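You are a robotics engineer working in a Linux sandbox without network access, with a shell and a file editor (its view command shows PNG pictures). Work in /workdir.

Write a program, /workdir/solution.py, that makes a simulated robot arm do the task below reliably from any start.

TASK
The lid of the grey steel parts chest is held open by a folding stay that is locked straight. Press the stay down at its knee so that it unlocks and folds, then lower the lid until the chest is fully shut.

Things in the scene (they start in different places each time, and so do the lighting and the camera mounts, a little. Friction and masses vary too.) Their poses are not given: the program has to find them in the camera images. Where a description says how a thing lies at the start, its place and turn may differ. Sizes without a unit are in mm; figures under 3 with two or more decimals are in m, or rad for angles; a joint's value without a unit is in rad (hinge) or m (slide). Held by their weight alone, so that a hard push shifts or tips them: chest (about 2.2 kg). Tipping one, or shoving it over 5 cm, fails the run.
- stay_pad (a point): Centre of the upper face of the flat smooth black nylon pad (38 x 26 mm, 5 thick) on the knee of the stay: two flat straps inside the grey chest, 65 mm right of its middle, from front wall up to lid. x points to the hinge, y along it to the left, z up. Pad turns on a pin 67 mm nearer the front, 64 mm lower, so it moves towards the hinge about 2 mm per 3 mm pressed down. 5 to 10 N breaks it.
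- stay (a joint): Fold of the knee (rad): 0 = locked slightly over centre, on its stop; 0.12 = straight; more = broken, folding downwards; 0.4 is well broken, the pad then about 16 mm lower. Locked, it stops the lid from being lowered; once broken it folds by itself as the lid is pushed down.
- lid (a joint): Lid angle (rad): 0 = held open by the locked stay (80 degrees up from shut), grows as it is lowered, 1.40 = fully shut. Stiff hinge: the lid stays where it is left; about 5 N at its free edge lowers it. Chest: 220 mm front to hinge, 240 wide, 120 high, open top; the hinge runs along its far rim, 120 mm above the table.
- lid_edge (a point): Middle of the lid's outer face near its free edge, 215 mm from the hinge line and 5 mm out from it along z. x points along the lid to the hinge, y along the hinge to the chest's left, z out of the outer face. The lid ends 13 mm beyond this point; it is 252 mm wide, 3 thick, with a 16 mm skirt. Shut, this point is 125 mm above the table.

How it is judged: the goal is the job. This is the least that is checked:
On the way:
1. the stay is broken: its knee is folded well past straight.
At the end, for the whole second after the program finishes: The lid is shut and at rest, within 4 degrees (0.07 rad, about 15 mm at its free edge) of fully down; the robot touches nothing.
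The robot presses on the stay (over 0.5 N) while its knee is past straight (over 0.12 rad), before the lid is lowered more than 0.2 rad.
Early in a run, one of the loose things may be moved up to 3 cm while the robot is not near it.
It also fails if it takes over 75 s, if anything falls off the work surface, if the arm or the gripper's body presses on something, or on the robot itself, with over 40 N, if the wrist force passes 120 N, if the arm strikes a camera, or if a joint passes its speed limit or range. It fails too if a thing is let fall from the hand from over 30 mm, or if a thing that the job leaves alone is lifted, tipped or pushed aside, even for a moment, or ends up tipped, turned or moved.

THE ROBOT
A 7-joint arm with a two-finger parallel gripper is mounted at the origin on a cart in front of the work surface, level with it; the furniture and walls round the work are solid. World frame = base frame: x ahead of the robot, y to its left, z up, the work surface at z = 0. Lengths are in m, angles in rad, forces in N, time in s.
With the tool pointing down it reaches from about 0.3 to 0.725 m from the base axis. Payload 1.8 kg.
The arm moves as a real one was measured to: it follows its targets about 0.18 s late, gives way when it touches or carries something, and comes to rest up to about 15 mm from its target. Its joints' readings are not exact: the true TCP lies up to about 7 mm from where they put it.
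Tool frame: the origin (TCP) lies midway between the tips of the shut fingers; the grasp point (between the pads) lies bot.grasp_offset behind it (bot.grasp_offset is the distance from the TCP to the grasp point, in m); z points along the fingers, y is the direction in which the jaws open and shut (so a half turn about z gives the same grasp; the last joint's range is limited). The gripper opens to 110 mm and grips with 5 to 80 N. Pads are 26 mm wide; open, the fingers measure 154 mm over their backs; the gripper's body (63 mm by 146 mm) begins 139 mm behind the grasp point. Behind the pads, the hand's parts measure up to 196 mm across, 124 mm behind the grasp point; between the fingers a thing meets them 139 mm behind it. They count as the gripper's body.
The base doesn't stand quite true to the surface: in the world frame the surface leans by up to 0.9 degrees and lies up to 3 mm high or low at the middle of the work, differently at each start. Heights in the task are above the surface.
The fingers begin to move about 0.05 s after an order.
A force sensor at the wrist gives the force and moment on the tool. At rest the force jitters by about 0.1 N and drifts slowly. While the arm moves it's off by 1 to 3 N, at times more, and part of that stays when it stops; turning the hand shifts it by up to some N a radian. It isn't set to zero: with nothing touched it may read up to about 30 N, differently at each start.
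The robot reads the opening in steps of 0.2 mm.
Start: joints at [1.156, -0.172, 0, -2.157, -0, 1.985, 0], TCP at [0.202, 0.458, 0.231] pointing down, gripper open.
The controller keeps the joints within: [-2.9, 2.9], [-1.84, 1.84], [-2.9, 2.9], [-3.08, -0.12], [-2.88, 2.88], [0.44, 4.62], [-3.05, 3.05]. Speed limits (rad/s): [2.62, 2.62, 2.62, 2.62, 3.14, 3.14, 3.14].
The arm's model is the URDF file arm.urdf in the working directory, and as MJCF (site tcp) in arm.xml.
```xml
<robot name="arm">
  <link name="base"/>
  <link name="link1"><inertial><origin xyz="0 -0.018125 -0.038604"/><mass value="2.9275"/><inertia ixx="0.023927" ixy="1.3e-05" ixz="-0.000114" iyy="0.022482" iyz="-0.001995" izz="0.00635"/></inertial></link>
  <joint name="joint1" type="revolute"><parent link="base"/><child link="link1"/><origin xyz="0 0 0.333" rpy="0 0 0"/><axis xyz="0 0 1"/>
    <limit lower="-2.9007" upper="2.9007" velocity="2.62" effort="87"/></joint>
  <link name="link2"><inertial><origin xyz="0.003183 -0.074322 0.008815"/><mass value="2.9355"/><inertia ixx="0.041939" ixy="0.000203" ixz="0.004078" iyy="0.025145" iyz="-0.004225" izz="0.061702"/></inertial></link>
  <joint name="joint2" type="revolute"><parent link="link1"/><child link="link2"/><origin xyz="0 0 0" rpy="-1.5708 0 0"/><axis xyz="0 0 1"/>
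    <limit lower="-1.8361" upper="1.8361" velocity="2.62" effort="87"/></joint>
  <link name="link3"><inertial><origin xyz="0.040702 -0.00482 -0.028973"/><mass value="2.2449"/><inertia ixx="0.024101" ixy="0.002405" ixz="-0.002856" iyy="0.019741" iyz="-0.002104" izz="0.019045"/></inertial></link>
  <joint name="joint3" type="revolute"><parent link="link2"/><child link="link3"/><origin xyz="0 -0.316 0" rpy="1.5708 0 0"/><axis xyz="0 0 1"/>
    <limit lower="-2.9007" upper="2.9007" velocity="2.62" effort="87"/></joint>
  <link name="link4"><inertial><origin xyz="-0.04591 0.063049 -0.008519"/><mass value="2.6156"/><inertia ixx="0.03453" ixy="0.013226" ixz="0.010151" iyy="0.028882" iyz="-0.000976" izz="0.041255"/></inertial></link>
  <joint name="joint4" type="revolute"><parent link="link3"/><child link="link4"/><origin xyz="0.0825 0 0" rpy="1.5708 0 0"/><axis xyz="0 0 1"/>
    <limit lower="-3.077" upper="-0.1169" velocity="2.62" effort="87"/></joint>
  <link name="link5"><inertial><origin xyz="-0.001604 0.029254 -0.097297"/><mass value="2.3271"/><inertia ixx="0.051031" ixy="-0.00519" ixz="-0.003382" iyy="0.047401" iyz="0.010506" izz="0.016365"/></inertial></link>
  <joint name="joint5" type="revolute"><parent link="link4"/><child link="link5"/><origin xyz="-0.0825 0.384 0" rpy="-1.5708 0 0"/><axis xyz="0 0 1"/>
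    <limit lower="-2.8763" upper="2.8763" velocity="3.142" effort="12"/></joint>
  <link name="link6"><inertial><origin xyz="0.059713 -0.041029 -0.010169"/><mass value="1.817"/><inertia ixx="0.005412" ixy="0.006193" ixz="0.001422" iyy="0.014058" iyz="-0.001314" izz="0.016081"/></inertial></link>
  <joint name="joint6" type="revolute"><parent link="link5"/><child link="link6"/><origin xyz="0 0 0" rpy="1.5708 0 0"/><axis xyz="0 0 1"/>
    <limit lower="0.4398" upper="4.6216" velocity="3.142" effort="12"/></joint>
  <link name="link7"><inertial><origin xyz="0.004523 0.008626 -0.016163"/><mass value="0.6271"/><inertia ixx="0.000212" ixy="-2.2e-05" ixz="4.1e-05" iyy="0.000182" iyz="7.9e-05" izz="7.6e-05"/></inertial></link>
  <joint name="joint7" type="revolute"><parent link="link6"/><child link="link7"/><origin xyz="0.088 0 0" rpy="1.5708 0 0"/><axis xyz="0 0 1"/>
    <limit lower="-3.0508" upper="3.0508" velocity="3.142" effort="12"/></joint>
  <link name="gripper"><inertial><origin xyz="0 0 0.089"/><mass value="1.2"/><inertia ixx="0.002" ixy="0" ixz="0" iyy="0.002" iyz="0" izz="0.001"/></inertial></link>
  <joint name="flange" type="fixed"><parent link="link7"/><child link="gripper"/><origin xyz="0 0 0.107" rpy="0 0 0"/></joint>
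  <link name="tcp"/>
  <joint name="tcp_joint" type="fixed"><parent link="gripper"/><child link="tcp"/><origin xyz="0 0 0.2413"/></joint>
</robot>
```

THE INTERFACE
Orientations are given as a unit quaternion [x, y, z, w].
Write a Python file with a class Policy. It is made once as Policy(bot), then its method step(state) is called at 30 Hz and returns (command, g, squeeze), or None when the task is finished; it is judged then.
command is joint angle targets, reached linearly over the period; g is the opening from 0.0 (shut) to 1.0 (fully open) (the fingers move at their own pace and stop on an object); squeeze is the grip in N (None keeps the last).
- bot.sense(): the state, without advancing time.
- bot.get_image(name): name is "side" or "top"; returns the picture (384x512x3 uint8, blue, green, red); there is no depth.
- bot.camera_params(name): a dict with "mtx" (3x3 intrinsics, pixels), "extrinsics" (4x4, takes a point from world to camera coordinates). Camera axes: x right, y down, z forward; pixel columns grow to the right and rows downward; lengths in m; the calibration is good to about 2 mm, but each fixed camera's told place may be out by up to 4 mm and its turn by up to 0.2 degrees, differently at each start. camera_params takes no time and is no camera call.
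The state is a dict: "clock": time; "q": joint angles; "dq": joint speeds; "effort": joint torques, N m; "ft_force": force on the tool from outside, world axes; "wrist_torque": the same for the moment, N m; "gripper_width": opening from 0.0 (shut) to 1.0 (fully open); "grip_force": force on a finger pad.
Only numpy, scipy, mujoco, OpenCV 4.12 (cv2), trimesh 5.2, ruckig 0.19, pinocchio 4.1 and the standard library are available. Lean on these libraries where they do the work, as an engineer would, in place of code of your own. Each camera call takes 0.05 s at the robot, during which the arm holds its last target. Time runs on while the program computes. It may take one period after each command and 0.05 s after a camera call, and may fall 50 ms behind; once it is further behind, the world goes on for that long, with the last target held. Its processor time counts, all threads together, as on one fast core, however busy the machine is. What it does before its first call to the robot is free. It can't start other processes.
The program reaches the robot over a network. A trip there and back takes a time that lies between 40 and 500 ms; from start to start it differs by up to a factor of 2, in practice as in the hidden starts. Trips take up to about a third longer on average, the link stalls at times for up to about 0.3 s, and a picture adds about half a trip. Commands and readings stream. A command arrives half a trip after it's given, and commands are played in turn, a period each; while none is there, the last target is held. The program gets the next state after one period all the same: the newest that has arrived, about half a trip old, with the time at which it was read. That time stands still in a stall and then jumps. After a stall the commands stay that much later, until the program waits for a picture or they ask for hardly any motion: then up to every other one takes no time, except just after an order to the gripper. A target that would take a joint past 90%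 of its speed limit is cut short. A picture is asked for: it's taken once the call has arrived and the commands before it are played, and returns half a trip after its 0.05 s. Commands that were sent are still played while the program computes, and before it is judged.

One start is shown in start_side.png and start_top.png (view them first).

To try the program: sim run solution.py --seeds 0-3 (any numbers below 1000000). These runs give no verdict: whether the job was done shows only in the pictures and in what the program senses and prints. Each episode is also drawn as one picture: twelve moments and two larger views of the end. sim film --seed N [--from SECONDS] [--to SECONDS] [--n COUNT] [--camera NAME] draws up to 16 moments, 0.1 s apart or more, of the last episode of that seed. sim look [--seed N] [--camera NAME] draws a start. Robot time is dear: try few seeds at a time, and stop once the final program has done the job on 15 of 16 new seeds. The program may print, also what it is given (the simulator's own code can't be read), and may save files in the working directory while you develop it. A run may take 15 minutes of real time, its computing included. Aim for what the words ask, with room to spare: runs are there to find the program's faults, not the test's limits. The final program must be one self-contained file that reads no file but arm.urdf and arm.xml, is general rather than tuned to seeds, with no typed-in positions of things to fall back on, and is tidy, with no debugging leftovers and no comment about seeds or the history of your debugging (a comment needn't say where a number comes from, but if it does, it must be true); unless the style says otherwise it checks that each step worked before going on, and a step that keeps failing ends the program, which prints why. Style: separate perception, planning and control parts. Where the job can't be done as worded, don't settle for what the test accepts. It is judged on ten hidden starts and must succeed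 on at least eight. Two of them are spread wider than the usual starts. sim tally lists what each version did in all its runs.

```bash
cd /workdir; ls -la; cat arm.xml; sim --help; nproc
```

View /workdir/start_side.png

View /workdir/start_top.png

```text
total 556
drwxr-xr-x  3 agent agent   4096 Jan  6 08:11 .
drwxr-xr-x 23 root  root    4096 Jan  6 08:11 ..
-rw-r--r--  1 agent agent   3548 Jan  1  1970 arm.urdf
-rw-r--r--  1 agent agent   2522 Jan  1  1970 arm.xml
drwxr-xr-x  2 agent agent   4096 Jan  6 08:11 pics
-rw-r--r--  1 agent agent 309099 Jan  1  1970 start_side.png
-rw-r--r--  1 agent agent 233567 Jan  1  1970 start_top.png
<mujoco model="arm">
  <compiler angle="radian" eulerseq="XYZ"/>
  <worldbody>
    <body name="link1" pos="0 0 0.333" euler="0 0 0">
      <joint name="joint1" axis="0 0 1" range="-2.9007 2.9007" armature="0.0803"/>
      <inertial pos="0 -0.018125 -0.038604" mass="2.9275" fullinertia="0.023927 0.022482 0.00635 1.3e-05 -0.000114 -0.001995"/>
      <body name="link2" pos="0 0 0" euler="-1.5708 0 0">
        <joint name="joint2" axis="0 0 1" range="-1.8361 1.8361" armature="0.0133"/>
        <inertial pos="0.003183 -0.074322 0.008815" mass="2.9355" fullinertia="0.041939 0.025145 0.061702 0.000203 0.004078 -0.004225"/>
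        <body name="link3" pos="0 -0.316 0" euler="1.5708 0 0">
          <joint name="joint3" axis="0 0 1" range="-2.9007 2.9007" armature="0.0404"/>
          <inertial pos="0.040702 -0.00482 -0.028973" mass="2.2449" fullinertia="0.024101 0.019741 0.019045 0.002405 -0.002856 -0.002104"/>
          <body name="link4" pos="0.0825 0 0" euler="1.5708 0 0">
            <joint name="joint4" axis="0 0 1" range="-3.077 -0.1169" armature="0.0903"/>
            <inertial pos="-0.04591 0.063049 -0.008519" mass="2.6156" fullinertia="0.03453 0.028882 0.041255 0.013226 0.010151 -0.000976"/>
            <body name="link5" pos="-0.0825 0.384 0" euler="-1.5708 0 0">
              <joint name="joint5" axis="0 0 1" range="-2.8763 2.8763" armature="0.109"/>
              <inertial pos="-0.001604 0.029254 -0.097297" mass="2.3271" fullinertia="0.051031 0.047401 0.016365 -0.00519 -0.003382 0.010506"/>
              <body name="link6" pos="0 0 0" euler="1.5708 0 0">
                <joint name="joint6" axis="0 0 1" range="0.4398 4.6216" armature="0.0854"/>
                <inertial pos="0.059713 -0.041029 -0.010169" mass="1.817" fullinertia="0.005412 0.014058 0.016081 0.006193 0.001422 -0.001314"/>
                <body name="link7" pos="0.088 0 0" euler="1.5708 0 0">
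                  <joint name="joint7" axis="0 0 1" range="-3.0508 3.0508" armature="0.0305"/>
                  <inertial pos="0.004523 0.008626 -0.016163" mass="0.6271" fullinertia="0.000212 0.000182 7.6e-05 -2.2e-05 4.1e-05 7.9e-05"/>
                  <body name="gripper" pos="0 0 0.107" euler="0 0 0">
                    <inertial pos="0 0 0.089" mass="1.2" diaginertia="0.002 0.002 0.001"/>
                    <site name="tcp" pos="0 0 0.2413"/>
                  </body>
                </body>
              </body>
            </body>
          </body>
        </body>
      </body>
    </body>
  </worldbody>
</mujoco>usage: sim [-h] {run,look,film,tally} ...

positional arguments:
  {run,look,film,tally}

options:
  -h, --help            show this help message and exit
4
```

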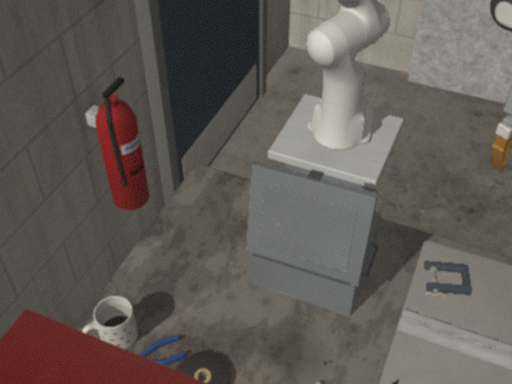

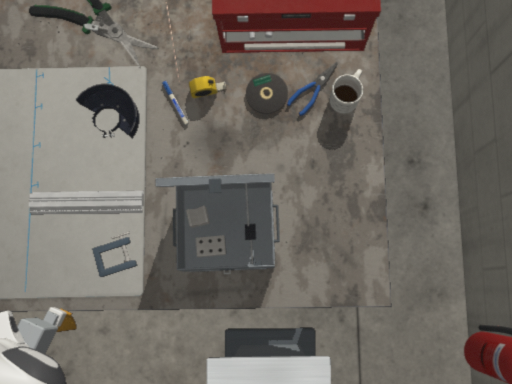

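```bash
cd /workdir; sim run --help; sim look --help; sim film --help; for s in 0 1 2 3; do sim look --seed $s; done; ls pics; python3 -c "import cv2,mujoco;print(cv2.__version__,mujoco.__version__)"
```

```text
usage: sim run [-h] [--seeds SEEDS] [--film] program

positional arguments:
  program

options:
  -h, --help     show this help message and exit
  --seeds SEEDS
  --film
usage: sim look [-h] [--seed SEED] [--camera CAMERA]

options:
  -h, --help       show this help message and exit
  --seed SEED
  --camera CAMERA
usage: sim film [-h] [--seed SEED] [--from START] [--to STOP] [--n N]
                [--camera CAMERA]

options:
  -h, --help       show this help message and exit
  --seed SEED
  --from START
  --to STOP
  --n N
  --camera CAMERA
picture: /workdir/pics/look_1.png
picture: /workdir/pics/look_2.png
picture: /workdir/pics/look_3.png
picture: /workdir/pics/look_4.png
look_1.png
look_2.png
look_3.png
look_4.png
4.12.0 3.10.0
```

View /workdir/pics/look_1.png

View /workdir/pics/look_2.png

View /workdir/pics/look_3.png

View /workdir/pics/look_4.png

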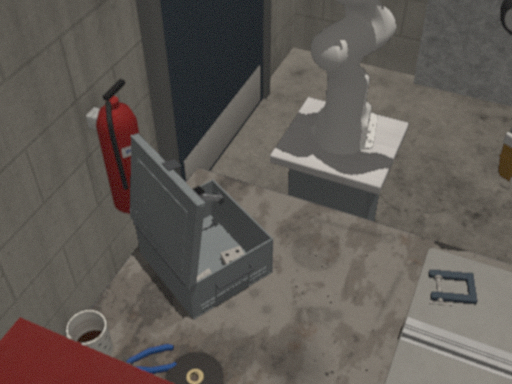

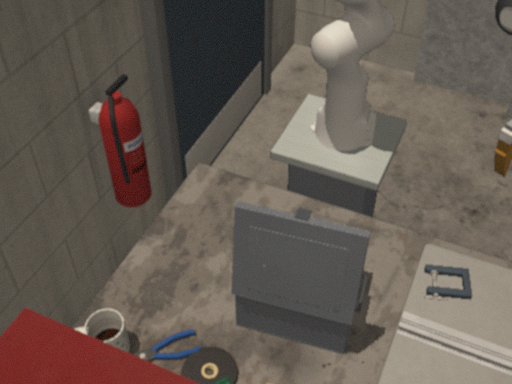

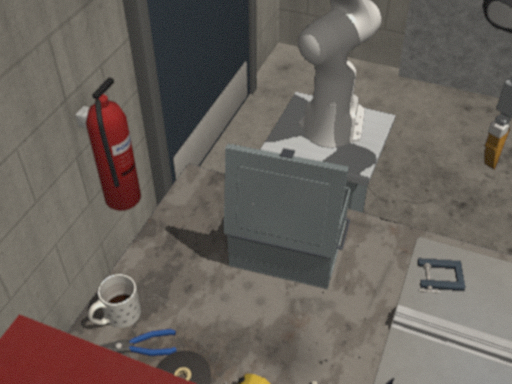

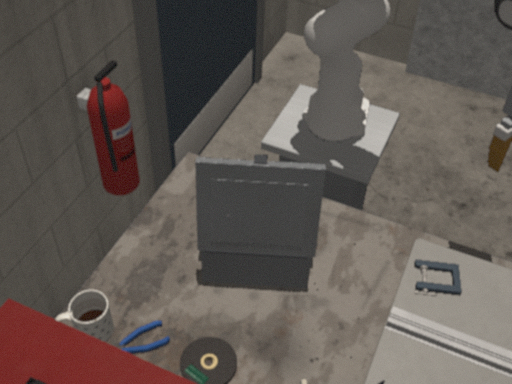

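```bash
cd /workdir; mkdir -p data; cat > capture.py <<'E'
import numpy as np, pickle, time, glob
class Policy:
    def __init__(s,bot):
        s.bot=bot
    def step(s,st):
        b=s.bot; d={'st':st,'go':b.grasp_offset}
        t=[b.sense()['clock']]
        for n in('top','side'):
            d[n]=b.get_image(n); d[n+'_p']=b.camera_params(n); t.append(b.sense()['clock'])
        k=len(glob.glob('/workdir/data/c*.pkl'))
        pickle.dump(d,open('/workdir/data/c%03d_%d.pkl'%(k,int(time.time()*1000)%100000),'wb'))
        print(k,t,b.grasp_offset,st if k==0 else '')
        return None
E
sim run capture.py --seeds 0-11; ls data
```

```text
seed 0: ran (2.13 s)
  peaks (forces smoothed over 0.04 s; joint_speed as a share of its limit): {'wrist_N': 0.1, 'joint_speed': 0.0}
  printed:
    1 [0.0, 0.2917, 0.7083] 0.0189 
seed 1: ran (1.93 s)
  peaks (forces smoothed over 0.04 s; joint_speed as a share of its limit): {'wrist_N': 0.08, 'joint_speed': 0.0}
  printed:
    0 [0.0, 0.2333, 0.55] 0.0189 {'clock': 0.0, 'q': array([ 1.15600360e+00, -1.72724701e-01,  3.88848050e-06, -2.15599342e+00,
            5.59330842e-06,  1.98512763e+00, -8.39237110e-06]), 'dq': array([-0.00081954,  0.00010552,  0.0010556 ,  0.00093709,  0.00050354,
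            0.00031115,  0.00045633]), 'effort': array([ -0.31943686, -26.48239944,  -0.51475939,  24.9766789 ,
             0.74281146,   2.62081025,   0.17595307]), 'ft_force': array([ 1.4014411 , -9.07688873, -4.09885892]), 'wrist_torque': array([-0.09668587,  0.03057034, -0.11426338]), 'grip_force': 0.0, 'gripper_width': 1.0000904977375564}
seed 2: ran (1.87 s)
  peaks (forces smoothed over 0.04 s; joint_speed as a share of its limit): {'wrist_N': 0.09, 'joint_speed': 0.0}
  printed:
    3 [0.0, 0.2, 0.4917] 0.0189 
seed 3: ran (2.24 s)
  peaks (forces smoothed over 0.04 s; joint_speed as a share of its limit): {'wrist_N': 0.04, 'joint_speed': 0.0}
  printed:
    2 [0.0, 0.325, 0.8] 0.0189 
seed 4: ran (1.9 s)
  peaks (forces smoothed over 0.04 s; joint_speed as a share of its limit): {'wrist_N': 0.05, 'joint_speed': 0.0}
  printed:
    4 [0.0, 0.2167, 0.525] 0.0189 
seed 5: ran (2.03 s)
  peaks (forces smoothed over 0.04 s; joint_speed as a share of its limit): {'wrist_N': 0.1, 'joint_speed': 0.0}
  printed:
    5 [0.0, 0.2583, 0.6333] 0.0189 
seed 6: ran (2.09 s)
  peaks (forces smoothed over 0.04 s; joint_speed as a share of its limit): {'wrist_N': 0.07, 'joint_speed': 0.0}
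  printed:
    6 [0.0, 0.275, 0.675] 0.0189 
seed 7: ran (1.87 s)
  peaks (forces smoothed over 0.04 s; joint_speed as a share of its limit): {'wrist_N': 0.07, 'joint_speed': 0.0}
  printed:
    7 [0.0, 0.2083, 0.4917] 0.0189 
seed 8: ran (2.0 s)
  peaks (forces smoothed over 0.04 s; joint_speed as a share of its limit): {'wrist_N': 0.08, 'joint_speed': 0.0}
  printed:
    9 [0.0, 0.2583, 0.6] 0.0189 
seed 9: ran (2.13 s)
  peaks (forces smoothed over 0.04 s; joint_speed as a share of its limit): {'wrist_N': 0.06, 'joint_speed': 0.0}
  printed:
    11 [0.0, 0.2917, 0.7083] 0.0189 
seed 10: ran (1.87 s)
  peaks (forces smoothed over 0.04 s; joint_speed as a share of its limit): {'wrist_N': 0.06, 'joint_speed': 0.0}
  printed:
    8 [0.0, 0.2083, 0.5] 0.0189 
seed 11: ran (2.01 s)
  peaks (forces smoothed over 0.04 s; joint_speed as a share of its limit): {'wrist_N': 0.06, 'joint_speed': 0.0}
  printed:
    10 [0.0, 0.25, 0.6083] 0.0189 
12 run
c000_10802.pkl
c001_11042.pkl
c002_11157.pkl
c003_11451.pkl
c004_14774.pkl
c005_14924.pkl
c006_15005.pkl
c007_15469.pkl
c008_18539.pkl
c009_18614.pkl
c010_19810.pkl
c011_19870.pkl
```

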